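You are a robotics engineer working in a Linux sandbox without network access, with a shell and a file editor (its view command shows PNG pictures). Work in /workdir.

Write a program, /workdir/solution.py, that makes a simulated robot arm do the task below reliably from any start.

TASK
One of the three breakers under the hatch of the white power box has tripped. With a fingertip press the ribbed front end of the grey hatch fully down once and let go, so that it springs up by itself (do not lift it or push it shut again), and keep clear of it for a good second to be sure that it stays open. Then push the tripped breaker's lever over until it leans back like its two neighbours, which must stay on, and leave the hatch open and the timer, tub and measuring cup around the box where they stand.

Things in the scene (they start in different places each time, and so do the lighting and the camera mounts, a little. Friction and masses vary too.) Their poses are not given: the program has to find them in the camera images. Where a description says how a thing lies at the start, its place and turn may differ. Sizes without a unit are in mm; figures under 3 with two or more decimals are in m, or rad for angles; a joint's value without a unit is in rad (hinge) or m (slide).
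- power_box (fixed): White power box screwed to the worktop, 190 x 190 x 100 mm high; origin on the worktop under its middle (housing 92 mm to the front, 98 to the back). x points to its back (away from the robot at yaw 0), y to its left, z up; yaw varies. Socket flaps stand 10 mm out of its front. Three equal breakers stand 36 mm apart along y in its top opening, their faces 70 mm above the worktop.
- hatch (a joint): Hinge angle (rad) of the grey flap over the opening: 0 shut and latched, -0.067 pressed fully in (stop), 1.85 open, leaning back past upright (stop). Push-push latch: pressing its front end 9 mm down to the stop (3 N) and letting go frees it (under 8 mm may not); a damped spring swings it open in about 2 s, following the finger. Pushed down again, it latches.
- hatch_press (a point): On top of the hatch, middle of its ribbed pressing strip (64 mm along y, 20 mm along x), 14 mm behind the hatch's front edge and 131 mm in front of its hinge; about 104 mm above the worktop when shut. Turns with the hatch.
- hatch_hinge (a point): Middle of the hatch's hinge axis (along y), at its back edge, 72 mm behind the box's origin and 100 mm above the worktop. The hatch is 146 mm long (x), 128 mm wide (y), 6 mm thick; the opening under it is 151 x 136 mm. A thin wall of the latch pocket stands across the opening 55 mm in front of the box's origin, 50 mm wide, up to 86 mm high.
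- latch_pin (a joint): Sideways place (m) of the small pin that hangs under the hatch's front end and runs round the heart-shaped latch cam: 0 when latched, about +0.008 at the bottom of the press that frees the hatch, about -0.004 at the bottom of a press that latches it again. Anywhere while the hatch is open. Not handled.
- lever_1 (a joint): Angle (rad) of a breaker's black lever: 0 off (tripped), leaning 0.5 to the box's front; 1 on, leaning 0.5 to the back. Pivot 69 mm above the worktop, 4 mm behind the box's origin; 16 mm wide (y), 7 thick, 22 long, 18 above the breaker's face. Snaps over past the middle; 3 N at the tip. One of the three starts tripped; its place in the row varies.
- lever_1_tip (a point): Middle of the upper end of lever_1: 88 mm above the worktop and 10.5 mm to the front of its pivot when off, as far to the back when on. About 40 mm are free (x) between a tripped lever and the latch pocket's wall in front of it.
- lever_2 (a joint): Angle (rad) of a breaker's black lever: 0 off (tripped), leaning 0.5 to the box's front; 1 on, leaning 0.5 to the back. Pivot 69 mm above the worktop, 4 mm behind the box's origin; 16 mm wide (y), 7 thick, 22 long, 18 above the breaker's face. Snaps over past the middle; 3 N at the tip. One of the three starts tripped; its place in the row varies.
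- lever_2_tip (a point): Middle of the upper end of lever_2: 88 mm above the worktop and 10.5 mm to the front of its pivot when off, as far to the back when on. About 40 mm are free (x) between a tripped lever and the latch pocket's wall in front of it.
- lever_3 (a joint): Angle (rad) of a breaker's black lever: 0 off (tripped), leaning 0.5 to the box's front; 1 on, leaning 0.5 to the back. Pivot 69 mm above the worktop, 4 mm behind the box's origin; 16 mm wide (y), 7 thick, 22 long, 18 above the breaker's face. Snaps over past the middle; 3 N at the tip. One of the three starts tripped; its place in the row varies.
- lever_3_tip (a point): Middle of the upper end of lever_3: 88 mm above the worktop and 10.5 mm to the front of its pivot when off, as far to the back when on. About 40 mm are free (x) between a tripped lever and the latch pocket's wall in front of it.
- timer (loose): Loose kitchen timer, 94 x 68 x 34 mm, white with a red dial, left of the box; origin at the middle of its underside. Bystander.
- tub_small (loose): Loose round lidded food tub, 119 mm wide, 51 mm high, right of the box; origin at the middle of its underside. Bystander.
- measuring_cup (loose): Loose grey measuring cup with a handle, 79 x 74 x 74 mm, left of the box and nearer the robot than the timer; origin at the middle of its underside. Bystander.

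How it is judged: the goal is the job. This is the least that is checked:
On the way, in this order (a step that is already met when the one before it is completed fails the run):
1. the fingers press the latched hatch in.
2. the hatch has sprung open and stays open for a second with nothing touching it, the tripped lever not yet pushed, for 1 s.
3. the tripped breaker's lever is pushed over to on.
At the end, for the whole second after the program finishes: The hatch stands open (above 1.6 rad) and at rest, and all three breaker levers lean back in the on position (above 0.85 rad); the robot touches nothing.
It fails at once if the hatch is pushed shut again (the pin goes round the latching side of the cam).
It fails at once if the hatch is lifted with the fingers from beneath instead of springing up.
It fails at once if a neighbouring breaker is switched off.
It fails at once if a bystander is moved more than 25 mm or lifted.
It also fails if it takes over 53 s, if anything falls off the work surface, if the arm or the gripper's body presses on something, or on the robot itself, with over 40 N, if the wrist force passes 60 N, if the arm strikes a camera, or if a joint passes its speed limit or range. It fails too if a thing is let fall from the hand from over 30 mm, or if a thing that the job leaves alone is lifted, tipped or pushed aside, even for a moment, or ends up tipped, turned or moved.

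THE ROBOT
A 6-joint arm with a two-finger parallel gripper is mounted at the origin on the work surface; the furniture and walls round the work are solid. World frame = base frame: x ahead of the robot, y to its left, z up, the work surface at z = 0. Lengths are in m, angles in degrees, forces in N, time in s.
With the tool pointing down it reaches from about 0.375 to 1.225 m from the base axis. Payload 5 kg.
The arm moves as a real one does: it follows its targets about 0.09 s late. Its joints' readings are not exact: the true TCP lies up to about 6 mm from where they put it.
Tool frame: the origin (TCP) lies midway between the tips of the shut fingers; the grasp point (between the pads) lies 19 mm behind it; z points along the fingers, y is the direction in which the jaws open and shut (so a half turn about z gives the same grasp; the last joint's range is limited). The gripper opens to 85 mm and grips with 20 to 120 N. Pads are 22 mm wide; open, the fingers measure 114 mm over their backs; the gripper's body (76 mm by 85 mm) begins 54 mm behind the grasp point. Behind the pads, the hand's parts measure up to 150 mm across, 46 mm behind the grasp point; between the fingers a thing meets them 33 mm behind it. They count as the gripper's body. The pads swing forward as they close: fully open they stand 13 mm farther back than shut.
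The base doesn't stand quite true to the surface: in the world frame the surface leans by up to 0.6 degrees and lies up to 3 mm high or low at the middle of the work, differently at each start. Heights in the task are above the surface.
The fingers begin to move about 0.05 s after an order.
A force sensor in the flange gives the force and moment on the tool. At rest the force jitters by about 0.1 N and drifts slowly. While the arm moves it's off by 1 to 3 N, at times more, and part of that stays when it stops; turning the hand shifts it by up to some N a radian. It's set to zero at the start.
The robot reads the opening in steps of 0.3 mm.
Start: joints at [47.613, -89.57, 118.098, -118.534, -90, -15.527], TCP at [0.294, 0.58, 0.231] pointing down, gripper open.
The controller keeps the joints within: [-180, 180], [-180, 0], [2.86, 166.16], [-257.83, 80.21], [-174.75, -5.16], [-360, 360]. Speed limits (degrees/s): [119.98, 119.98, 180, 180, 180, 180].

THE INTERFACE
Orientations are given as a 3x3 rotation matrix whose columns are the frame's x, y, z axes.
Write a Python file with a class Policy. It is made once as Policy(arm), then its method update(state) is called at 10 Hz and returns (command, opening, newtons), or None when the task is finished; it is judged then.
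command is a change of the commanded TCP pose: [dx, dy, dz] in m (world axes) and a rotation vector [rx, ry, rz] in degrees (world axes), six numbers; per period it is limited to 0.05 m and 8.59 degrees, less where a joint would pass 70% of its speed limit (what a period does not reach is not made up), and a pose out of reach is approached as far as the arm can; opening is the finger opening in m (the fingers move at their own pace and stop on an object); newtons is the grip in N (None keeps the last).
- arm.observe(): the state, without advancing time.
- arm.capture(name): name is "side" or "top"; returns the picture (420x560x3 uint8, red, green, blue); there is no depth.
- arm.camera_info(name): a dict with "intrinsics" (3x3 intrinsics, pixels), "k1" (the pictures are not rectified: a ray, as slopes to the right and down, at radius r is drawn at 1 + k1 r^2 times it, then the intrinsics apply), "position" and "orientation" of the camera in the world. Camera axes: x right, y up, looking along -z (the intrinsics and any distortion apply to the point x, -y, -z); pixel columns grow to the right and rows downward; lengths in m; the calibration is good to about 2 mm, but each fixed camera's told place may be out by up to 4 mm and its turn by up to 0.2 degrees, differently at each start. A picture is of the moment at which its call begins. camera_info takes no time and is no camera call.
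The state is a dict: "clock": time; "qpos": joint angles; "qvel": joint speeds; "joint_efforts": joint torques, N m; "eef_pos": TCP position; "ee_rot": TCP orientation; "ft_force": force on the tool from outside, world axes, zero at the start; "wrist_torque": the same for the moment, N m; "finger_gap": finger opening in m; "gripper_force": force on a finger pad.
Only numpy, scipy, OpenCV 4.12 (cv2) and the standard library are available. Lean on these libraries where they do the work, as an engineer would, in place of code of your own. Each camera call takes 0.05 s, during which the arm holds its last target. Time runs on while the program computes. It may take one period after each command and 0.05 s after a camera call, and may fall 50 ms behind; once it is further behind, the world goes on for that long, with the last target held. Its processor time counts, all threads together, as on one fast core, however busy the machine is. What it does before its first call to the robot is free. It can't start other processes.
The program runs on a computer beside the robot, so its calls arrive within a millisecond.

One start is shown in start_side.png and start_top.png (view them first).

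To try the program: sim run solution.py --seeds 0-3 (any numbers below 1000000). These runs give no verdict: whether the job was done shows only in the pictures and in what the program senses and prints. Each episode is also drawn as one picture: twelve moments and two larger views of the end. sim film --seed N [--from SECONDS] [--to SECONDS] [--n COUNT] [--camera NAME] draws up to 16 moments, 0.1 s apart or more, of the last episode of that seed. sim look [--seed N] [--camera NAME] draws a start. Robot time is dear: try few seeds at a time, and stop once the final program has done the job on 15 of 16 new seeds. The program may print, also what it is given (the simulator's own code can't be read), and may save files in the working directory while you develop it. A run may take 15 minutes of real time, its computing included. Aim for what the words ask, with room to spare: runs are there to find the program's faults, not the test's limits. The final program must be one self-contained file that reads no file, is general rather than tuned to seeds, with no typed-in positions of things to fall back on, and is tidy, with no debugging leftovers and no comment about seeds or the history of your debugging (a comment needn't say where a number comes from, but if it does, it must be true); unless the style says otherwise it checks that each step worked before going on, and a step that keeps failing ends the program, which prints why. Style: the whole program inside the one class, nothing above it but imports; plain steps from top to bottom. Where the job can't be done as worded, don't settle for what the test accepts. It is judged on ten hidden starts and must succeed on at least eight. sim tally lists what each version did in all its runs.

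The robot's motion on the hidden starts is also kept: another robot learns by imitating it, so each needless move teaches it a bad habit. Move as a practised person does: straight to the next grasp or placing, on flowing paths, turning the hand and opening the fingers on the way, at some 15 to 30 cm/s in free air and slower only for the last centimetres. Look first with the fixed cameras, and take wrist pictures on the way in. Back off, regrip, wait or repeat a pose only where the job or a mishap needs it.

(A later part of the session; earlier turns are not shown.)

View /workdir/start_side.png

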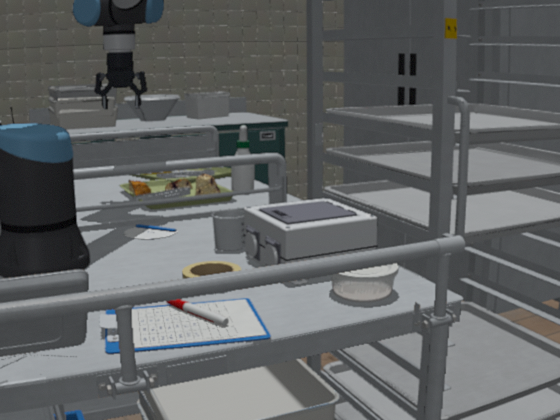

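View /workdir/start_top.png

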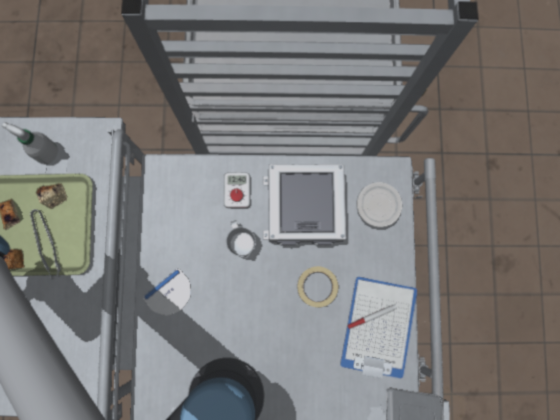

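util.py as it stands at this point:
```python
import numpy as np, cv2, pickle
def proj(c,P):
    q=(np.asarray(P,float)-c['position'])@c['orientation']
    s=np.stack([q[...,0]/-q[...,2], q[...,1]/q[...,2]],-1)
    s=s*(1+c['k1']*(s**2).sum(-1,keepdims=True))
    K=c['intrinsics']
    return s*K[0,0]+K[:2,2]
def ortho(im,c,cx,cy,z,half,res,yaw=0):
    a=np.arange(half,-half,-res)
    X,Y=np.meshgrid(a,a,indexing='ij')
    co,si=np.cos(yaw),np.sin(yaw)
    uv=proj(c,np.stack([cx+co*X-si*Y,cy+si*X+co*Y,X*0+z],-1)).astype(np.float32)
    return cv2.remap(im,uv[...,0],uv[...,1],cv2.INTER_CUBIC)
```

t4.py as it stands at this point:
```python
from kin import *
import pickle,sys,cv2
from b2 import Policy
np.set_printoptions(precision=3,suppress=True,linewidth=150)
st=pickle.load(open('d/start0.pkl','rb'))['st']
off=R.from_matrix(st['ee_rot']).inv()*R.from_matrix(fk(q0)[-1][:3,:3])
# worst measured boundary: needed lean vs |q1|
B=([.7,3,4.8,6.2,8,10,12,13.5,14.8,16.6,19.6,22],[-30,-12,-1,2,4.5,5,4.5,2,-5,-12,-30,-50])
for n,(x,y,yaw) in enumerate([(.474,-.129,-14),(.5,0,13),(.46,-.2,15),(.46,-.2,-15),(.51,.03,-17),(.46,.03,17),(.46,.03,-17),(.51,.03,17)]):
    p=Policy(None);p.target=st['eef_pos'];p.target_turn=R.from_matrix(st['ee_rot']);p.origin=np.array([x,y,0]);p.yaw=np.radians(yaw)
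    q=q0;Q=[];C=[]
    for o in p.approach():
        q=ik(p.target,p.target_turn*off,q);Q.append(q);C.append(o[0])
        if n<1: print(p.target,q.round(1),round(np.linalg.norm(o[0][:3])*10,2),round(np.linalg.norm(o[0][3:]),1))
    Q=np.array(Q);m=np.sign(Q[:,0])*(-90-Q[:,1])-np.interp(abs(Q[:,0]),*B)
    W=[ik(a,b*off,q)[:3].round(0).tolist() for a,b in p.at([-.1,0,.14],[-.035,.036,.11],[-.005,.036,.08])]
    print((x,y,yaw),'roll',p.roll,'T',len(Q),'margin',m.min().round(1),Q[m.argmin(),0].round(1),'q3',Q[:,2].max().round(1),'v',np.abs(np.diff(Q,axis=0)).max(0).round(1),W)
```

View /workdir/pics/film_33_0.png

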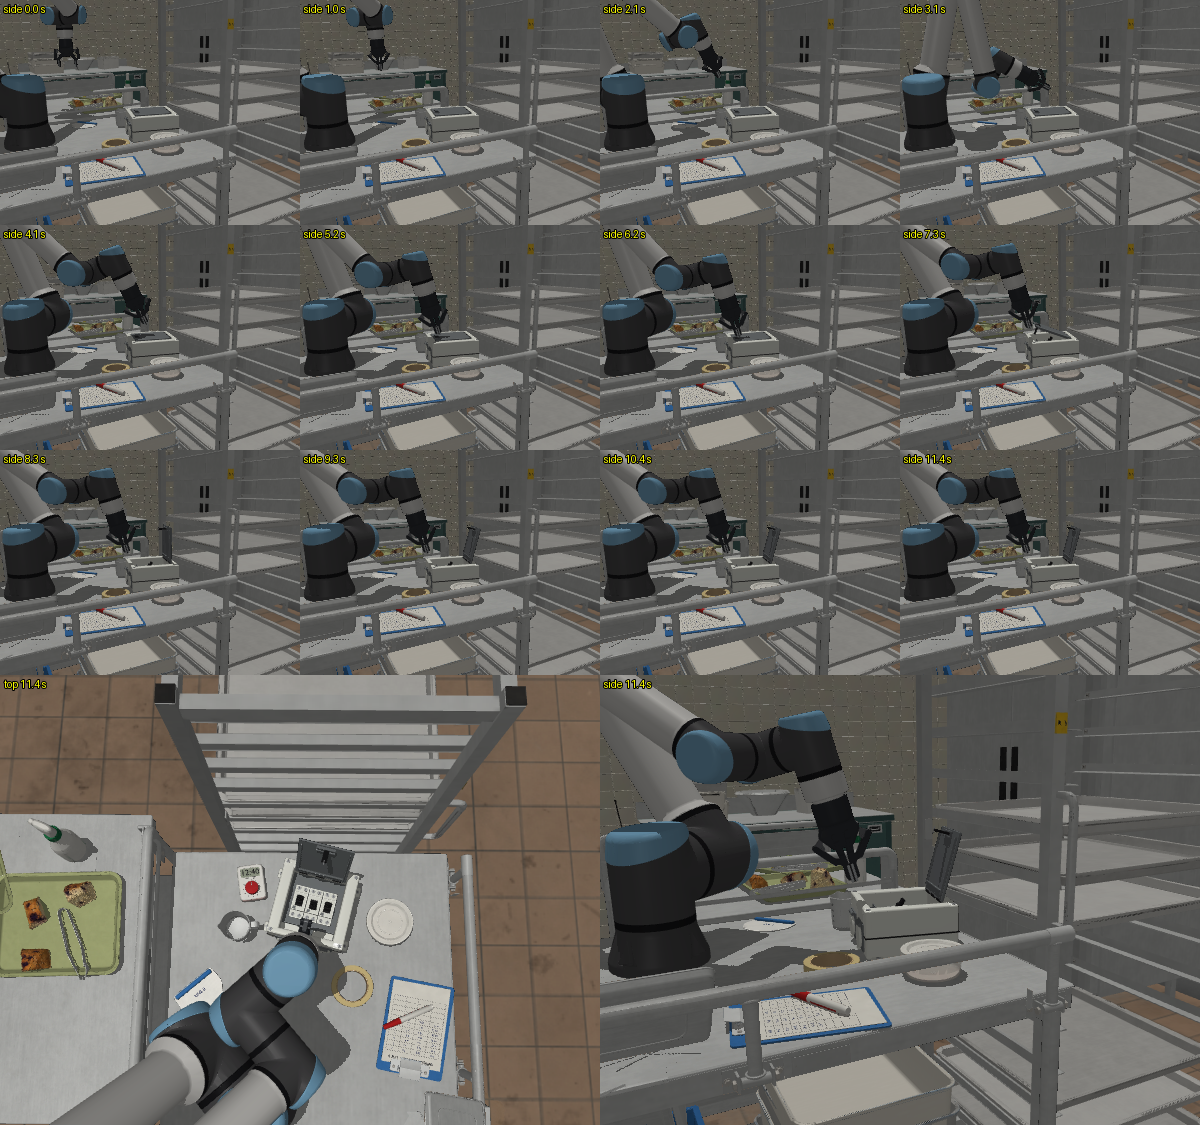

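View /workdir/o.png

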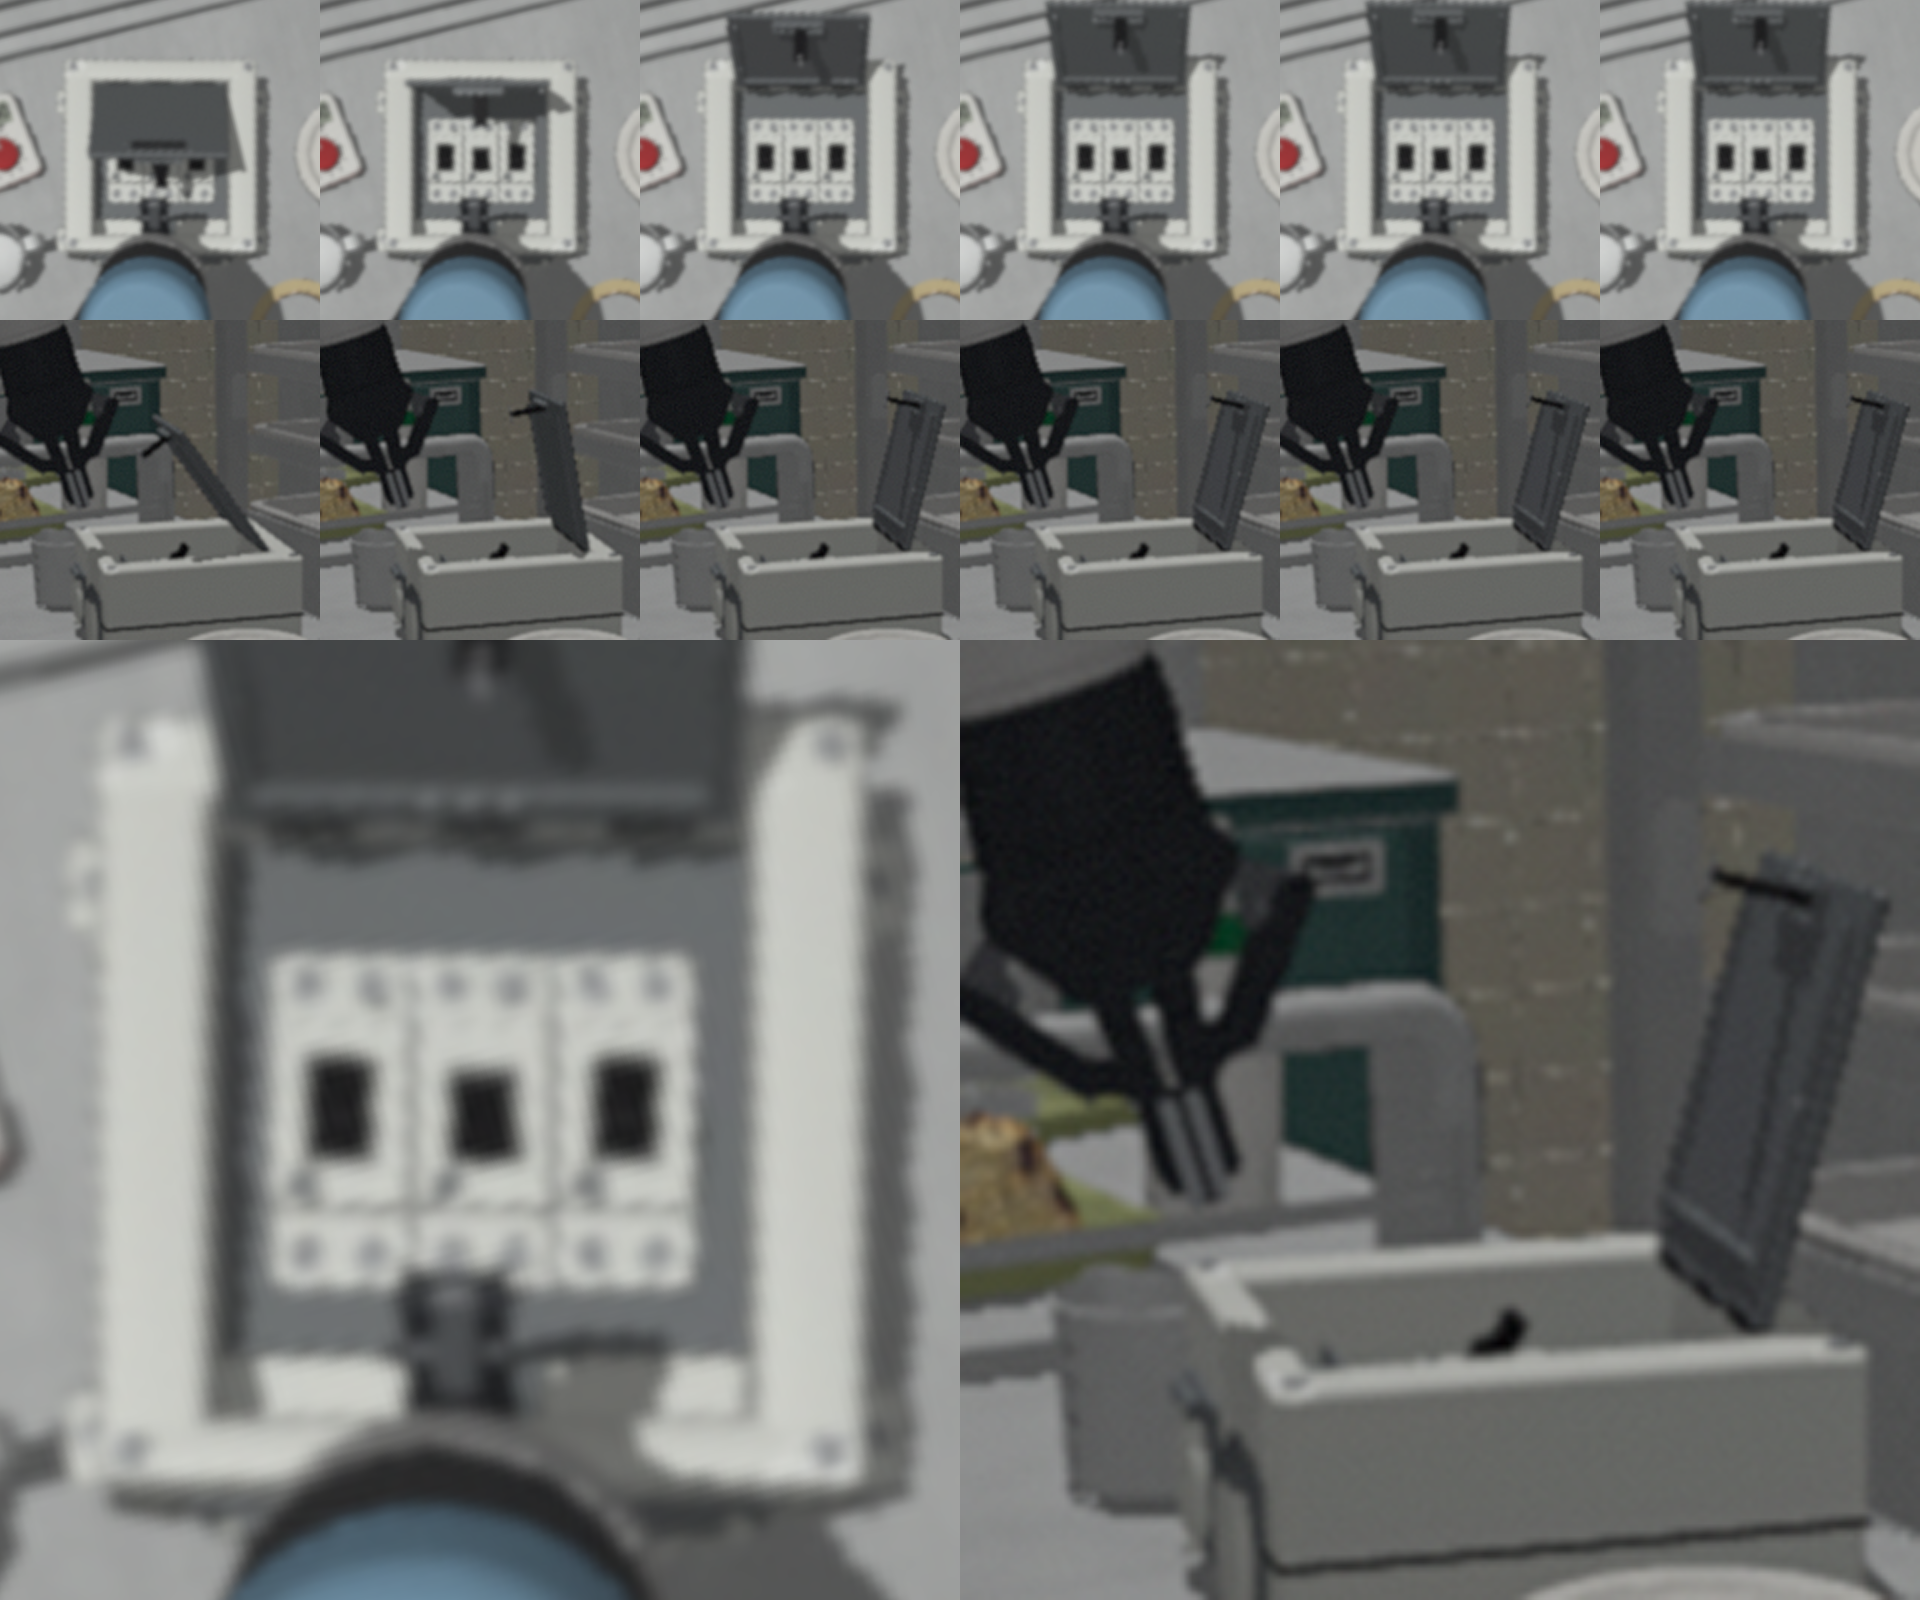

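```bash
cd /workdir; cat > solution.py <<'E'
import cv2
import numpy as np
from scipy.interpolate import PchipInterpolator
from scipy.ndimage import map_coordinates
from scipy.spatial.transform import Rotation


class Policy:
    """Pops the hatch of the power box and resets the tripped breaker with the shut fingers.

    The box frame has x to the box's back, y to its left and z up from the worktop.
    Steps that take time are generators, which yield one command per control period.
    """

    # The box, in its own frame (m).
    RIM_HEIGHT = 0.100
    OPENING = np.array([0.151, 0.136])
    STRIP_HEIGHT = 0.104
    PRESS_TRAVEL = 0.009
    LEVER_ROWS = (0.036, 0.0, -0.036)
    LEVER_ON_EDGE = 0.0143  # seen from above, only a lever that is on shows black behind this x

    # Places of the TCP in the box frame (m).
    PRESS_X = -0.049  # the fingertip's low edge is on the middle of the ribbed strip
    ENTRY_X = -0.030  # the fingertip is midway between the latch pocket and a tripped lever
    PUSH_HEIGHT = 0.076  # of the fingertip's low edge
    CLEAR = (-0.100, 0.0, 0.140)  # out of the hatch's swing and of the top camera's way

    # The robot.
    PERIOD = 0.1
    SPEED = 0.29
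    ACCELERATION = 0.6
    GRIP = 40.0
    WRIST_OFFSET = 0.174  # of the wrist to the left of the base axis
    HAND_LENGTH = 0.289  # from the wrist to the TCP
    WORK_PITCH = 15  # degrees by which the hand leans away from the hatch

    # The shoulder's end cap clears the rail of the cart on the left only if the upper arm leans
    # back at base angles near +10 degrees and forward near -10. Pitching the hand up during the
    # swing lowers the wrist, which brings the upper arm forward without nearing the rack ahead.
    # Each row: base angle (degrees), reach (m), height (m), pitch of the hand (degrees).
    RAIL_PASSAGE = ((10, 0.510, 0.205, 24), (-4, 0.555, 0.168, 53), (-11, 0.550, 0.158, 59))
    PAST_RAIL = -23  # base angle beyond which the upper arm may lean back again

    class StepFailed(Exception):
        """A step did not work, so the job cannot go on."""

    def __init__(self, arm):
        self.arm = arm
        self.steps = self.job()

    def update(self, state):
        self.state = state
        try:
            return next(self.steps, None)
        except self.StepFailed as reason:
            print(f"Stopped: {reason}")
            return None

    # ---- The job ----

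    def job(self):
        self.target = np.array(self.state["eef_pos"])
        self.target_turn = Rotation.from_matrix(self.state["ee_rot"])
        self.find_box()
        self.choose_hand_turn()
        yield from self.open_hatch()
        yield from self.reset_breaker()
        print("Done: the hatch is open and all three breakers are on.")

    def find_box(self):
        """Sets the box's origin and yaw from the dark hatch in its white rim."""
        for _ in range(3):
            view = self.look()
            if self.match_hatch(view) > 0.65:
                self.fit_hatch_edges(view)
                return
        raise self.StepFailed("the top camera does not show the power box.")

    def choose_hand_turn(self):
        """Squares the hand to the box, leaning right just enough to keep the shoulder off the rail."""
        leftmost = self.world([0, max(self.LEVER_ROWS), 0])
        for roll in range(16):
            self.work_turn = self.hand_turn(np.degrees(self.yaw), self.WORK_PITCH, roll)
            x, y, _ = leftmost - self.work_turn.apply([0, 0, self.HAND_LENGTH])
            base_angle = np.arctan2(y, x) - np.arcsin(self.WRIST_OFFSET / np.hypot(x, y))
            if np.degrees(base_angle) < self.PAST_RAIL:
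                return

    def open_hatch(self):
        """Swings over to the box, presses the hatch, draws back and watches it spring open."""
        way_in = [(Rotation.from_euler("z", base, degrees=True).apply([reach, self.WRIST_OFFSET, height]),
                   self.hand_turn(base, pitch)) for base, reach, height, pitch in self.RAIL_PASSAGE]
        strip = np.array([self.PRESS_X, 0, self.STRIP_HEIGHT])
        for newtons in (6, 12):
            yield from self.move(way_in + self.poses(strip + [0.004, 0, 0.032], strip + [0, 0, 0.016]), 0.025)
            pressed = yield from self.press_hatch(newtons)
            yield from self.move(self.poses(self.local(self.target) + [-0.003, 0, 0.018], self.CLEAR))
            if not pressed:
                raise self.StepFailed("the fingers did not meet the hatch's stop.")
            if (yield from self.watch_hatch()):
                return
            way_in = []
        raise self.StepFailed("the hatch stays latched after two presses.")

    def press_hatch(self, newtons):
        """Presses down until the stop is felt, which also gauges the box's height."""
        free = self.force()[2]
        touched = False
        while self.tip()[2] > self.STRIP_HEIGHT - self.PRESS_TRAVEL - 0.012:
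            yield self.nudge([0, 0, -0.001 if touched else -0.0025])
            load = self.force()[2] - free
            touched = touched or load > 1.5 or self.tip()[2] < self.STRIP_HEIGHT + 0.003
            if load > newtons:
                self.height_offset = self.tip()[2] - (self.STRIP_HEIGHT - self.PRESS_TRAVEL)
                return True
        return False

    def watch_hatch(self):
        """Waits until the hatch has been at rest for a second; tells whether it is open."""
        swing = self.world(self.grid(np.arange(-0.02, 0.17, 0.003), np.arange(-0.06, 0.06, 0.006), self.RIM_HEIGHT))
        still_since = self.state["clock"]
        deadline = still_since + 8
        resting = self.look()(swing)
        while self.state["clock"] < deadline:
            yield self.nudge([0, 0, 0])
            view = self.look()
            if np.percentile(np.abs(view(swing) - resting), 98) > 10:
                still_since, resting = self.state["clock"], view(swing)
            elif self.state["clock"] - still_since > 1.1:
                return self.hatch_is_open(view)
        raise self.StepFailed("the hatch does not come to rest.")

    def reset_breaker(self):
        """Pushes the tripped lever over, draws back and checks the result."""
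        edges = self.lever_edges(self.look())
        entry_x = self.ENTRY_X
        for _ in range(3):
            entry = np.array([entry_x, self.LEVER_ROWS[np.argmin(edges)], self.PUSH_HEIGHT + self.height_offset])
            yield from self.move(self.poses(entry + [-0.008, 0, 0.040], entry + [0, 0, 0.016]), 0.025)
            if (yield from self.lower_to(entry[2])):
                yield from self.push_lever()
            else:
                entry_x = self.ENTRY_X + (0.007 if entry_x < self.ENTRY_X else -0.007)
            lifted = self.local(self.target) + [-0.015, 0, 0.032]
            yield from self.move(self.poses(lifted, [-0.080, entry[1], self.CLEAR[2]]))
            yield self.nudge([0, 0, 0])
            view = self.look()
            if not self.hatch_is_open(view):
                raise self.StepFailed("the hatch no longer stands open.")
            edges = self.lever_edges(view)
            if edges.min() > self.LEVER_ON_EDGE:
                return
        raise self.StepFailed("a breaker is still off after three tries.")

    def lower_to(self, height):
        """Lowers the fingertip in front of the lever; gives up if it lands on something."""
        free = self.force()[2]
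        drop = self.local(self.target)[2] - height
        count = int(np.ceil(drop / 0.0025))
        for _ in range(count):
            yield self.nudge([0, 0, -drop / count])
            if self.force()[2] - free > 4:
                return False
        return True

    def push_lever(self):
        """Pushes to the back until the lever is well past its middle, short of its stop."""
        free = self.force()[0]
        end_x = 0.006
        while end_x - self.local(self.target)[0] > 1e-4:
            yield self.nudge([min(0.002, end_x - self.local(self.target)[0]), 0, 0])
            load = free - self.force()[0]
            if load > 2:
                end_x = min(end_x, self.tip()[0] + 0.010)
            if load > 15:
                return

    # ---- Seeing ----

    def look(self):
        """Takes a top picture; returns a function that gives its brightness at world points."""
        grey = cv2.cvtColor(self.arm.capture("top"), cv2.COLOR_RGB2GRAY).astype(np.float32)
        camera = self.arm.camera_info("top")
        matrix = np.asarray(camera["intrinsics"])

        def view(points):
            rays = (points - camera["position"]) @ np.asarray(camera["orientation"]) * [1, -1, -1]
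            slopes = rays[..., :2] / rays[..., 2:]
            slopes *= 1 + camera["k1"] * np.sum(slopes ** 2, axis=-1, keepdims=True)
            pixels = slopes @ matrix[:2, :2].T + matrix[:2, 2]
            return map_coordinates(grey, [pixels[..., 1], pixels[..., 0]], order=1, mode="nearest")

        return view

    def match_hatch(self, view):
        """Sets a rough box pose by template matching in a plan view; returns the match's score."""
        cell, half = 0.004, 30
        plan = self.grid(np.arange(0.2, 0.85, cell), np.arange(-0.55, 0.4, cell), self.RIM_HEIGHT)
        picture = np.log(view(plan) + 5)
        span = np.arange(-half, half + 1) * cell
        best = -1
        for yaw in np.radians(np.arange(-44, 45, 4)):
            spots = self.grid(span, span, 0) @ Rotation.from_euler("z", yaw).as_matrix()
            outside = np.max(np.abs(spots[..., :2]) - self.OPENING / 2, axis=-1)
            template = np.clip(outside / cell + 0.5, 0, 1).astype(np.float32)
            mask = (outside < 0.016).astype(np.float32)
            scores = cv2.matchTemplate(picture, template, cv2.TM_CCOEFF_NORMED, mask=mask)
            _, score, _, (column, row) = cv2.minMaxLoc(np.nan_to_num(scores, posinf=0))
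            if score > best:
                best, self.yaw, self.origin = score, yaw, plan[row + half, column + half] * [1, 1, 0]
        return best

    def fit_hatch_edges(self, view):
        """Refines the box pose by a least-squares fit of shift, turn and size to the opening's edges."""
        across = np.linspace(-0.008, 0.008, 33)
        along = np.linspace(-0.055, 0.055, 23)
        for _ in range(3):
            rows, offsets = [], []
            for normal in np.array([[1, 0, 0], [-1, 0, 0], [0, 1, 0], [0, -1, 0]]):
                middle = np.append(normal[:2] * self.OPENING / 2, self.RIM_HEIGHT)
                edge = middle + along[:, None] * np.cross([0, 0, 1], normal)
                profiles = view(self.world(edge[:, None] + across[:, None] * normal))
                rise = np.maximum(np.gradient(profiles, axis=1), 1e-3) ** 2
                offsets.extend(rise @ across / rise.sum(axis=1))
                rows.extend([*normal[:2], -distance, *np.abs(normal[:2])] for distance in along)
            dx, dy, turn, _, _ = np.linalg.lstsq(rows, offsets, rcond=None)[0]
            self.origin = self.world([dx, dy, 0])
            self.yaw += turn

    def lever_profiles(self, view, xs):
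        """Brightness along each breaker's middle, at the height of the levers' tips."""
        width = np.linspace(-0.004, 0.004, 7)
        return np.array([view(self.world(self.grid(xs, row + width, 0.087))).mean(axis=1) for row in self.LEVER_ROWS])

    def lever_edges(self, view):
        """For each breaker, the x at which the black of its lever and slot ends at the back."""
        xs = np.arange(0.004, 0.026, 0.0002)
        profiles = self.lever_profiles(view, xs)
        levels = 0.65 * profiles.min(axis=1) + 0.35 * profiles.max(axis=1)
        return np.array([xs[profile <= level].max() for profile, level in zip(profiles, levels)])

    def hatch_is_open(self, view):
        """The black levers show on the white breakers, and the hatch hides the rim behind its hinge."""
        black, white = self.lever_profiles(view, [0.003, 0.024]).T
        back_rim = view(self.world(self.grid([0.086, 0.090], np.linspace(-0.05, 0.05, 11), self.RIM_HEIGHT)))
        side_rims = view(self.world(self.grid(np.linspace(-0.05, 0.06, 12), [-0.08, 0.08], self.RIM_HEIGHT)))
        return np.all(black < 0.7 * white) and np.median(back_rim) < 0.85 * np.percentile(side_rims, 75)

    @staticmethod
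    def grid(xs, ys, z):
        return np.stack(np.meshgrid(xs, ys, [z], indexing="ij"), axis=-1)[:, :, 0]

    # ---- Frames ----

    def box_axes(self):
        return Rotation.from_euler("z", self.yaw).as_matrix()

    def world(self, points):
        return self.origin + np.asarray(points) @ self.box_axes().T

    def local(self, point):
        return (point - self.origin) @ self.box_axes()

    def tip(self):
        return self.local(self.state["eef_pos"])

    def force(self):
        return self.state["ft_force"] @ self.box_axes()

    def poses(self, *points):
        return [(self.world(point), self.work_turn) for point in points]

    @staticmethod
    def hand_turn(heading, pitch, roll=0):
        """Fingers pointing down, then swung ahead by pitch and to the left by roll (degrees)."""
        return Rotation.from_euler("ZXY", [heading, 180 + roll, pitch], degrees=True)

    # ---- Moving ----

    def move(self, poses, end_speed=0.0):
        """Flows along one smooth curve through the poses, easing off in bends and at both ends."""
        first = self.target_turn
        knots = np.array([np.append(position, (turn * first.inv()).as_rotvec())
                          for position, turn in [(self.target, first), *poses]])
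        metres = np.repeat([1, self.HAND_LENGTH], 3)
        chords = self.path_lengths(knots * metres)
        curve = PchipInterpolator(chords, knots)
        samples = np.linspace(0, chords[-1], 200)
        points = curve(samples) * metres
        way = self.path_lengths(points)

        bend = np.linalg.norm(np.gradient(np.gradient(points, way, axis=0), way, axis=0), axis=1)
        limits = np.minimum(self.SPEED, np.sqrt(2 * self.ACCELERATION / (bend + 1e-6)))
        limits[[0, -1]] = 0, end_speed
        speeds = np.sqrt(np.min(limits ** 2 + 2 * self.ACCELERATION * np.abs(way - way[:, None]), axis=1))
        times = np.append(0, np.cumsum(2 * np.diff(way) / (speeds[1:] + speeds[:-1])))

        ticks = np.linspace(0, times[-1], int(np.ceil(times[-1] / self.PERIOD)) + 1)[1:]
        for pose in curve(np.interp(ticks, times, samples)):
            yield self.order(pose[:3], Rotation.from_rotvec(pose[3:]) * first)

    def nudge(self, step):
        """The command for one small step along the box's axes."""
        return self.order(self.target + self.box_axes() @ step, self.target_turn)

    def order(self, position, turn):
        """The command that takes the target to a new pose, with the fingers shut."""
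        command = np.append(position - self.target, (turn * self.target_turn.inv()).as_rotvec(degrees=True))
        self.target, self.target_turn = position, turn
        return command, 0.0, self.GRIP

    @staticmethod
    def path_lengths(points):
        return np.append(0, np.cumsum(np.linalg.norm(np.diff(points, axis=0), axis=1)))
E
cat > tail.txt <<'E'


import pickle
Plain=Policy
class Policy(Plain):
    def __init__(s,arm):
        super().__init__(arm); s.H=[]; s.P=[]
    def lever_edges(s,view):
        e=super().lever_edges(view); print('edges',(e*1e3).round(1))
        s.P.append((s.arm.capture('top'),s.arm.camera_info('top'))); return e
    def update(s,st):
        o=super().update(st)
        g=s.steps
        while g.gi_yieldfrom is not None: g=g.gi_yieldfrom
        s.H.append((g.__name__,st,s.tip(),s.force(),s.local(s.target)))
        if o is None:
            n='d/run_%d.pkl'%(s.origin[0]*1e6)
            print(n,s.origin.round(3),np.degrees(s.yaw).round(1),'dz',getattr(s,'height_offset',0)*1e3)
            pickle.dump((s.H,s.P,s.origin,s.yaw),open(n,'wb'))
        return o
E
cat > t4b.py <<'E'
s=open('t4.py').read().replace('from b2','from solution').replace("for o in p.approach():","p.choose_hand_turn();p.roll=0;g=p.open_hatch();next(g)\n    for o in g.gi_yieldfrom:").replace('n<1','n<0')
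exec(s)
E
python3 t4b.py; cat solution.py tail.txt > dbg.py
```

```text
Traceback (most recent call last):
  File "/workdir/t4b.py", line 2, in <module>
    exec(s)
    ~~~~^^^
  File "<string>", line 17, in <module>
AttributeError: 'Policy' object has no attribute 'at'
```

```bash
cd /workdir; sed -i "s/.replace('n<1','n<0')/.replace('n<1','n<0').replace('p.at(','p.poses(')/" t4b.py; python3 t4b.py && sim run dbg.py --seeds 0-1
cat > rep.py <<'E'
from util import *
import glob,os,sys,itertools
np.set_printoptions(precision=1,suppress=True,linewidth=220)
rows=[]
for f in sorted(glob.glob('d/run_*'),key=os.path.getmtime)[-int(sys.argv[1]):]:
    H,P,o,yaw=pickle.load(open(f,'rb'));print(f)
    print(' ',[(k[:5],round(next(g)[1]['clock'],1)) for k,g in itertools.groupby(H,lambda h:h[0])])
    for k,g in itertools.groupby(H,lambda h:h[0]):
        g=list(g);a={'push_lever':0,**({'press_hatch':2,'lower_to':2} if len(sys.argv)>2 else {})}.get(k)
        if a is not None: print('  ',k,' '.join('%.0f:%.1f'%(h[2][a]*1e3,h[3][a]-g[0][3][a]) for h in g))
    rows.append(np.hstack([ortho(*p,*o[:2],.087,.11,.00055,yaw)[:400,:400] for p in (P[0],P[-1])]) if P else np.zeros((400,800,3),'uint8'))
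if len(rows)%2: rows.append(rows[0]*0)
cv2.imwrite('o.png',np.vstack([np.hstack(rows[i:i+2]) for i in range(0,len(rows),2)])[...,::-1])
E
python3 rep.py 2 v
```

View /workdir/o.png

```text
(0.474, -0.129, -14) roll 0 T 45 margin 9.2 -7.6 q3 159.0 v [4.1 5.3 1.7 9.9 3.  2.9] [[-49.0, -124.0, 155.0], [-37.0, -107.0, 152.0], [-35.0, -98.0, 151.0]]
(0.5, 0, 13) roll 0 T 45 margin 8.7 -7.2 q3 158.6 v [ 3.1  6.   1.7 11.4  3.5  4.8] [[-40.0, -121.0, 153.0], [-27.0, -107.0, 151.0], [-24.0, -99.0, 151.0]]
(0.46, -0.2, 15) roll 0 T 48 margin 9.6 -5.2 q3 160.3 v [ 5.6  5.1  1.8 10.4  5.3  6.2] [[-67.0, -114.0, 149.0], [-55.0, -108.0, 150.0], [-51.0, -100.0, 150.0]]
(0.46, -0.2, -15) roll 0 T 47 margin 9.4 -6.9 q3 159.4 v [4.5 4.8 1.7 9.1 3.3 3.3] [[-60.0, -122.0, 154.0], [-47.0, -106.0, 152.0], [-45.0, -98.0, 151.0]]
(0.51, 0.03, -17) roll 0 T 45 margin 7.2 -13.4 q3 157.4 v [ 2.6  5.5  1.7 10.5  2.4  1.7] [[-31.0, -122.0, 155.0], [-22.0, -103.0, 152.0], [-22.0, -95.0, 151.0]]
(0.46, 0.03, 17) roll 0 T 46 margin 8.3 -7.6 q3 159.5 v [ 2.9  6.4  1.7 11.5  3.4  4.9] [[-43.0, -130.0, 155.0], [-28.0, -114.0, 154.0], [-24.0, -104.0, 154.0]]
(0.46, 0.03, -17) roll 0 T 45 margin 8.0 -6.3 q3 158.5 v [ 2.7  6.   1.7 10.5  2.2  1.7] [[-35.0, -134.0, 158.0], [-24.0, -112.0, 156.0], [-23.0, -102.0, 155.0]]
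(0.51, 0.03, 17) roll 0 T 46 margin 8.4 -7.2 q3 158.4 v [ 2.9  5.8  1.9 11.5  3.8  4.9] [[-39.0, -118.0, 150.0], [-27.0, -105.0, 149.0], [-24.0, -97.0, 148.0]]
seed 0: stopped at 16.09 s: the force at the wrist passed 60 N (16.09 s, 0.13 s of it while the program computed)
  peaks (forces smoothed over 0.04 s; joint_speed as a share of its limit): {'wrist_N': 60.64, 'joint_speed': 0.55}
  printed:
    edges [14.4 10.6 14.2]
    edges [14.4 10.8 14.2]
seed 1: ran (23.72 s, 0.12 s of it while the program computed)
  peaks (forces smoothed over 0.04 s; joint_speed as a share of its limit): {'wrist_N': 39.99, 'joint_speed': 0.62}
  printed:
    edges [14. 14. 10.]
    edges [13.8 14.  13.8]
    edges [14.  14.  13.8]
    edges [14.  14.  13.8]
    Stopped: a breaker is still off after three tries.
    d/run_500789.pkl [ 0.501 -0.006  0.   ] 12.9 dz -2.894939874568403
seed 0 drawn, picture: /workdir/pics/film_35_0.png
seed 1 drawn, picture: /workdir/pics/film_35_1.png
2 run
d/run_500789.pkl
  [('move', 0.0), ('press', 4.8), ('move', 6.8), ('watch', 7.6), ('move', 10.0), ('lower', 11.0), ('push_', 11.7), ('move', 12.9), ('reset', 13.8), ('move', 13.9), ('lower', 14.9), ('push_', 15.6), ('move', 17.1), ('reset', 18.0), ('move', 18.1), ('lower', 19.1), ('push_', 19.8), ('move', 21.3), ('reset', 22.2), ('job', 22.3)]
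   press_hatch 125:0.0 120:-0.1 117:0.1 114:-0.1 112:0.2 109:-0.1 107:-0.6 105:-0.3 104:-0.0 103:-0.1 102:0.1 101:1.8 100:1.8 99:2.3 98:1.8 97:2.3 96:2.0 95:1.8 94:2.3 93:2.0
   lower_to 93:0.0 89:-0.3 86:0.4 84:0.4 82:0.0 79:0.1 77:0.1
   push_lever -30:0.0 -29:-0.1 -28:0.3 -26:0.5 -24:0.4 -22:-0.2 -20:0.3 -18:-3.6 -16:-3.3 -14:-3.3 -12:-3.1 -10:-1.2
   lower_to 94:0.0 89:0.1 86:0.9 84:-0.1 82:-0.0 79:1.0 77:0.4
   push_lever -30:0.0 -29:0.0 -28:0.2 -26:0.1 -24:-0.4 -22:-0.2 -20:-0.4 -18:0.5 -16:0.3 -14:-0.1 -12:0.0 -10:-0.2 -8:-0.2 -6:0.3 -4:-0.1
   lower_to 94:0.0 89:1.0 86:1.2 84:1.5 82:1.0 79:1.4 77:1.1
   push_lever -30:0.0 -29:-0.6 -28:-0.7 -26:-0.8 -24:-0.5 -22:-0.5 -20:0.2 -18:-0.2 -16:-1.0 -14:-1.0 -12:-0.8 -10:-0.7 -8:-0.4 -6:-0.6 -4:-0.8
```

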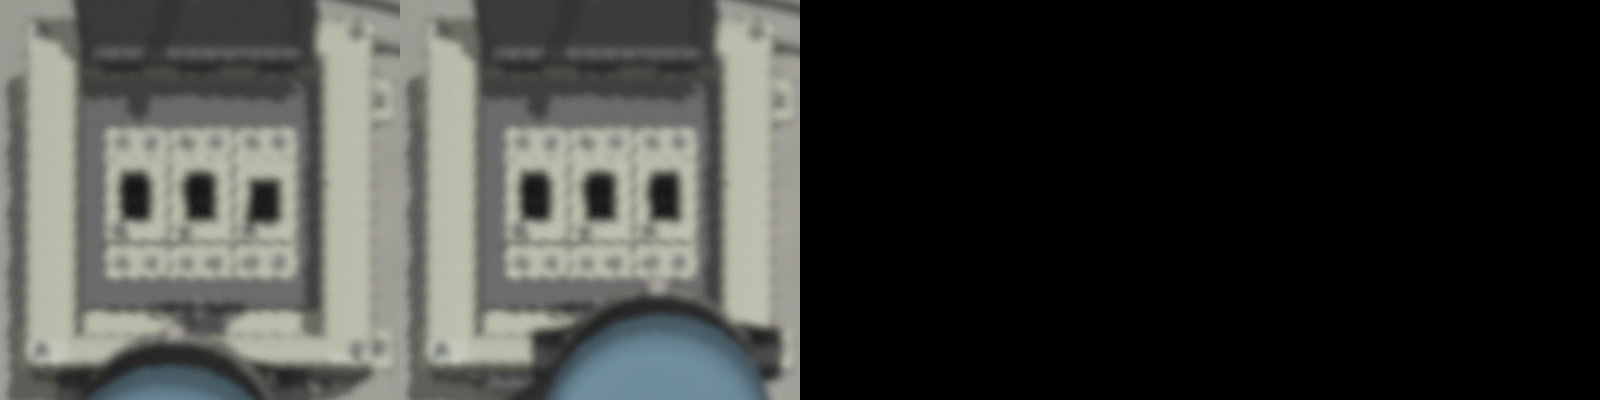

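```bash
cd /workdir; sed -i 's/LEVER_ON_EDGE = 0.0143/LEVER_ON_EDGE = 0.0123/' solution.py; cat solution.py tail.txt > dbg.py; sed "s/^        if o is None:/        if g.__name__ in ('press_hatch','lower_to','push_lever') or np.abs(s.force()).max()>4: print(g.__name__,round(st['clock'],1),(s.tip()*1e3).round(1),s.force().round(1),st['wrist_torque'].round(2))\n&/" dbg.py > dbg2.py; sim run dbg2.py --seeds 0; sim film --seed 0 --from 10.6 --to 13 --n 6 --camera side
```

```text
seed 0: stopped at 16.09 s: the force at the wrist passed 60 N (16.09 s, 0.13 s of it while the program computed)
  peaks (forces smoothed over 0.04 s; joint_speed as a share of its limit): {'wrist_N': 60.64, 'joint_speed': 0.55}
  printed:
    move 1.9 [-143.2  421.7  212.6] [ 4.1 -1.3  1.1] [-0.22  0.5  -0.04]
    move 2.3 [-75.  361.4 200.6] [ 4.6 -0.5  3. ] [-0.18  0.8  -0.08]
    move 2.8 [  2.7 308.6 177. ] [ 4.9 -1.9  1.8] [-0.03  1.34 -0.1 ]
    move 2.9 [ 15.1 294.3 172.1] [ 3.8 -3.6  4.1] [ 0.04  1.42 -0.09]
    move 3.0 [ 25.6 276.8 167.6] [ 3.5 -3.7  4.4] [ 0.1   1.49 -0.1 ]
    move 3.1 [ 34.2 257.  164. ] [ 3.6 -1.2  4.9] [ 0.19  1.53 -0.09]
    move 3.6 [ 46.7 150.7 152.7] [ 4.1 -3.6  3.9] [ 0.27  1.4  -0.12]
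    move 3.7 [ 41.5 131.2 151.9] [ 4.3 -3.5  4. ] [ 0.26  1.33 -0.12]
    move 3.8 [ 35.  113.1 151.2] [ 4.6 -3.9  4.4] [ 0.24  1.23 -0.12]
    move 3.9 [ 27.8  96.  150.6] [ 5.6 -3.4  3. ] [ 0.2   1.11 -0.12]
    move 4.1 [ 11.2  63.8 149.1] [ 5.7 -4.5  2.8] [ 0.14  0.9  -0.11]
    move 4.2 [  1.7  48.6 148.1] [ 5.8 -4.9  2.3] [ 0.11  0.78 -0.1 ]
    move 4.3 [ -8.5  33.9 146.7] [ 5.3 -3.5  2.1] [ 0.06  0.63 -0.11]
    move 4.5 [-29.3  10.2 142.4] [ 5.  -3.1  1.2] [-0.01  0.44 -0.1 ]
    move 4.6 [-38.5   3.2 139.1] [ 5.9 -4.   1.5] [-0.03  0.36 -0.1 ]
    move 4.7 [-45.    0.2 133. ] [ 4.7 -5.3  2.6] [-0.02  0.41 -0.09]
    press_hatch 4.8 [-4.770e+01 -1.000e-01  1.251e+02] [ 4.7 -4.2  0.9] [ 0.01  0.41 -0.08]
    press_hatch 4.9 [-49.    0.  119.8] [ 5.1 -3.8  1.3] [ 0.02  0.41 -0.09]
    press_hatch 5.0 [-49.   0. 117.] [ 5.4 -3.7  1.4] [-0.    0.38 -0.09]
    press_hatch 5.1 [-49.    0.  114.5] [ 5.1 -3.8  1.3] [ 0.01  0.38 -0.09]
    press_hatch 5.2 [-49.   0. 112.] [ 5.  -4.4  1.3] [-0.01  0.38 -0.09]
    press_hatch 5.3 [-49.    0.  109.5] [ 5.5 -3.8  1.2] [ 0.01  0.38 -0.08]
    press_hatch 5.4 [-49.   0. 107.] [ 5.1 -3.2  1.7] [ 0.03  0.37 -0.07]
    press_hatch 5.5 [-49.    0.  104.9] [ 5.1 -3.9  1.3] [ 0.    0.38 -0.09]
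    press_hatch 5.6 [-49.    0.  103.8] [ 3.9 -3.4  3.5] [ 0.15  0.51 -0.06]
    press_hatch 5.7 [-49.    0.  102.8] [ 4.  -3.2  3.8] [ 0.19  0.58 -0.05]
    press_hatch 5.8 [-49.   -0.  101.8] [ 3.7 -3.5  3.6] [ 0.22  0.62 -0.05]
    press_hatch 5.9 [-49.    0.  100.8] [ 3.8 -3.3  3.7] [ 0.21  0.61 -0.04]
    press_hatch 6.0 [-49.    0.   99.8] [ 3.4 -3.   4. ] [ 0.26  0.62 -0.04]
    press_hatch 6.1 [-49.    0.   98.8] [ 3.4 -2.4  3.3] [ 0.28  0.63 -0.03]
    press_hatch 6.2 [-49.    0.   97.8] [ 3.5 -2.8  3.8] [ 0.3   0.58 -0.03]
    press_hatch 6.3 [-49.    0.   96.8] [ 3.2 -2.9  3.3] [ 0.31  0.54 -0.02]
    press_hatch 6.4 [-49.    0.   95.8] [ 4.  -2.6  3.7] [ 0.32  0.48 -0.02]
    move 6.5 [-48.8  -0.1  95.1] [-6.4  0.4 20.7] [1.55 1.87 0.19]
    move 6.6 [-48.8  -0.1  95.3] [-4.   0.  14.6] [1.4  1.69 0.18]
    move 6.7 [-49.3   0.   98.5] [ 7.  -3.4  2.1] [-0.03  0.05 -0.07]
    move 6.8 [-50.8  -0.  106.4] [ 5.6 -4.3  1.2] [-0.08  0.12 -0.09]
    move 6.9 [-56.3  -0.2 117.8] [ 7.2 -3.6  2.6] [-0.06  0.13 -0.09]
    move 7.0 [-67.6  -0.3 129. ] [ 6.8 -3.6  2.8] [-0.1   0.01 -0.08]
    move 7.1 [-80.9  -0.2 135.8] [ 5.6 -3.5  2.3] [-0.01  0.3  -0.08]
    move 7.2 [-9.140e+01 -1.000e-01  1.387e+02] [ 4.5 -3.1  1.7] [ 0.02  0.41 -0.08]
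    watch_hatch 7.3 [-97.5  -0.  139.8] [ 5.3 -3.6  1.1] [ 0.02  0.41 -0.1 ]
    watch_hatch 7.4 [-99.9  -0.  140. ] [ 5.4 -3.8  1.1] [ 0.    0.37 -0.09]
    watch_hatch 7.6 [-100.    0.  140.] [ 5.8 -3.6  1.1] [ 0.    0.35 -0.09]
    watch_hatch 7.7 [-100.    0.  140.] [ 5.8 -3.5  1.2] [-0.    0.35 -0.09]
    watch_hatch 7.9 [-100.    0.  140.] [ 5.7 -4.   1.1] [ 0.    0.36 -0.09]
    watch_hatch 8.0 [-100.    0.  140.] [ 5.6 -3.9  1. ] [ 0.01  0.36 -0.1 ]
    watch_hatch 8.2 [-100.    0.  140.] [ 5.8 -3.8  1. ] [-0.    0.35 -0.08]
    watch_hatch 8.3 [-100.    0.  140.] [ 5.9 -3.9  0.9] [-0.01  0.35 -0.1 ]
    watch_hatch 8.5 [-100.    0.  140.] [ 5.8 -3.6  1.1] [ 0.01  0.36 -0.09]
    watch_hatch 8.6 [-100.    0.  140.] [ 5.8 -3.6  0.7] [-0.01  0.35 -0.1 ]
    watch_hatch 8.8 [-100.    0.  140.] [ 5.8 -3.4  0.9] [-0.    0.36 -0.09]
    watch_hatch 8.9 [-100.    0.  140.] [ 5.5 -3.7  0.9] [ 0.01  0.36 -0.09]
    watch_hatch 9.1 [-100.    0.  140.] [ 5.5 -3.6  1. ] [ 0.01  0.36 -0.1 ]
    watch_hatch 9.2 [-100.    0.  140.] [ 5.6 -3.6  1.1] [ 0.01  0.36 -0.1 ]
    watch_hatch 9.4 [-100.    0.  140.] [ 5.9 -3.3  0.9] [-0.01  0.37 -0.08]
    watch_hatch 9.5 [-100.    0.  140.] [ 5.9 -3.7  0.8] [-0.    0.36 -0.09]
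    edges [14.4 10.6 14.2]
    move 9.7 [-100.    0.  140.] [ 5.8 -3.6  1. ] [-0.    0.36 -0.09]
    move 9.9 [-99.1   0.  140. ] [ 4.5 -3.7  1.1] [ 0.01  0.41 -0.09]
    move 10.0 [-94.8   0.  139.8] [ 4.1 -2.4  0.3] [ 0.03  0.47 -0.07]
    move 10.1 [-8.53e+01 -1.00e-01  1.39e+02] [ 4.9 -3.2  0.1] [ 0.02  0.45 -0.09]
    move 10.3 [-53.6  -0.3 128.5] [ 5.7 -3.9  1. ] [-0.02  0.33 -0.09]
    move 10.4 [-40.4  -0.3 117.5] [ 6.  -3.5  1.6] [-0.03  0.28 -0.09]
    move 10.5 [-3.360e+01 -1.000e-01  1.057e+02] [ 6.  -3.9  1.7] [-0.01  0.32 -0.09]
    lower_to 10.6 [-31.    0.   96.6] [ 6.2 -4.5  1.1] [ 0.01  0.37 -0.08]
    lower_to 10.7 [-30.2   0.1  91.8] [ 5.2 -4.   1.1] [ 0.02  0.38 -0.08]
    lower_to 10.8 [-30.1   0.   89.3] [ 4.9 -3.9  1.5] [ 0.02  0.37 -0.09]
    lower_to 10.9 [-30.   0.  87.] [ 5.3 -4.   0.9] [ 0.01  0.38 -0.07]
    lower_to 11.0 [-30.    0.   84.8] [ 5.2 -4.   1.5] [ 0.01  0.38 -0.08]
    lower_to 11.1 [-30.    0.   82.5] [ 5.  -4.3  1.5] [-0.    0.39 -0.08]
    lower_to 11.2 [-30.    0.   80.2] [ 4.8 -3.2  1.4] [-0.01  0.39 -0.08]
    push_lever 11.3 [-30.    0.   77.9] [ 4.5 -3.9  1.2] [ 0.    0.38 -0.08]
    push_lever 11.4 [-29.5   0.   76.3] [ 4.9 -3.4  0.8] [ 0.03  0.42 -0.08]
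    push_lever 11.5 [-27.6   0.   76.1] [ 4.7 -3.8  1.7] [ 0.    0.37 -0.09]
    push_lever 11.6 [-25.6  -0.   76.1] [ 4.6 -4.1  2.1] [ 0.01  0.38 -0.08]
    push_lever 11.7 [-23.6   0.   76.1] [ 2.  -4.   2.7] [ 0.18  1.22 -0.1 ]
    push_lever 11.8 [-21.8   0.1  75.9] [ 1.4 -4.   2.2] [ 0.16  1.15 -0.11]
    push_lever 11.9 [-19.8   0.1  76. ] [ 2.8 -3.8  2.3] [ 0.13  1.04 -0.11]
    push_lever 12.0 [-17.8   0.1  75.9] [ 1.6 -4.3  2.1] [ 0.15  1.14 -0.1 ]
    push_lever 12.1 [-15.7   0.   76. ] [ 2.6 -3.8  2.2] [ 0.11  0.84 -0.09]
    move 12.2 [-14.1  -0.   76.1] [ 4.2 -3.3  1.8] [ 0.03  0.49 -0.09]
    move 12.3 [-13.9   0.   76.8] [ 4.8 -3.1  1.5] [ 0.01  0.39 -0.07]
    move 12.4 [-15.    0.   80.2] [ 4.9 -3.2  0.6] [ 0.01  0.37 -0.08]
    move 12.5 [-17.8  -0.   87.9] [ 4.9 -2.1  0.9] [-0.    0.36 -0.08]
    move 12.6 [-23.6  -0.1  99.5] [ 4.9 -3.3  1.6] [-0.02  0.33 -0.08]
    move 12.7 [-34.1  -0.2 113.3] [ 5.5 -4.4  1.5] [-0.03  0.29 -0.08]
    move 12.8 [-48.2  -0.2 125.5] [ 4.4 -3.8  2.3] [-0.01  0.34 -0.09]
    move 12.9 [-6.160e+01 -1.000e-01  1.333e+02] [ 5.1 -3.8  1.4] [ 0.01  0.39 -0.09]
    move 13.0 [-7.170e+01 -1.000e-01  1.376e+02] [ 5.2 -3.8  1.7] [ 0.02  0.41 -0.08]
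    reset_breaker 13.1 [-77.6  -0.  139.4] [ 4.7 -3.8  1.7] [ 0.02  0.41 -0.09]
    edges [14.4 10.8 14.2]
    move 13.2 [-79.7  -0.  140. ] [ 5.2 -3.7  1. ] [ 0.01  0.4  -0.09]
    move 13.4 [-79.1   0.  139.9] [ 4.2 -3.5  1.5] [ 0.    0.42 -0.08]
    move 13.7 [-53.1  -0.2 129.8] [ 4.1 -3.6  2.5] [-0.    0.38 -0.09]
    move 13.8 [-40.6  -0.3 118.3] [ 4.6 -4.9  2. ] [-0.05  0.28 -0.09]
    move 13.9 [-3.360e+01 -1.000e-01  1.057e+02] [ 4.7 -4.3  1.3] [-0.02  0.34 -0.09]
    lower_to 14.0 [-31.    0.   96.5] [ 4.6 -3.3  1.3] [ 0.    0.36 -0.08]
    lower_to 14.1 [-30.2   0.1  91.8] [ 5.  -3.5  1.1] [-0.    0.38 -0.08]
    lower_to 14.2 [-30.1   0.   89.3] [ 4.6 -3.8  1.7] [ 0.01  0.38 -0.08]
    lower_to 14.3 [-30.   0.  87.] [ 5.1 -3.7  1.7] [-0.    0.38 -0.09]
    lower_to 14.4 [-30.    0.   84.8] [ 5.2 -4.   0.8] [ 0.01  0.37 -0.09]
    lower_to 14.5 [-30.    0.   82.5] [ 5.3 -3.5  2. ] [ 0.    0.38 -0.09]
    lower_to 14.6 [-30.    0.   80.2] [ 5.2 -4.1  1.2] [-0.    0.37 -0.09]
    push_lever 14.7 [-30.    0.   77.9] [ 5.  -3.8  1.6] [ 0.01  0.39 -0.08]
    push_lever 14.8 [-29.5   0.1  76.3] [ 4.4 -3.9  1.1] [ 0.01  0.41 -0.09]
    push_lever 14.9 [-27.6   0.   76.1] [ 5.  -3.7  1.1] [ 0.01  0.39 -0.08]
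    push_lever 15.0 [-25.6   0.   76.1] [ 4.8 -4.   1.3] [ 0.    0.39 -0.09]
    push_lever 15.1 [-23.6   0.   76.1] [ 3.9 -3.7  1.4] [-0.    0.4  -0.07]
    push_lever 15.2 [-21.6   0.   76.1] [ 5.1 -3.9  1.1] [ 0.    0.38 -0.09]
    push_lever 15.3 [-19.6   0.   76.1] [ 4.5 -3.5  0.9] [ 0.    0.39 -0.08]
    push_lever 15.4 [-17.6   0.   76.1] [ 4.8 -3.8  1. ] [-0.01  0.4  -0.09]
    push_lever 15.5 [-15.6   0.   76.1] [ 4.6 -4.   0.9] [-0.    0.39 -0.09]
    push_lever 15.6 [-13.6   0.   76.1] [ 4.9 -3.5  1.3] [ 0.02  0.48 -0.09]
    push_lever 15.7 [-11.6   0.   76.1] [ 5.4 -3.2  1.4] [ 0.01  0.38 -0.08]
    push_lever 15.8 [-9.6  0.  76.1] [ 4.6 -3.4  1.3] [-0.    0.39 -0.08]
    push_lever 15.9 [-7.6  0.  76.1] [-1.  -3.2  3.1] [ 0.39  1.88 -0.09]
    move 16.0 [-6.5  0.  75.6] [-37.7  -4.1  35.2] [ 2.01  9.08 -0.16]
seed 0 drawn, picture: /workdir/pics/film_36_0.png
1 run
picture: /workdir/pics/part_2_0.png
```

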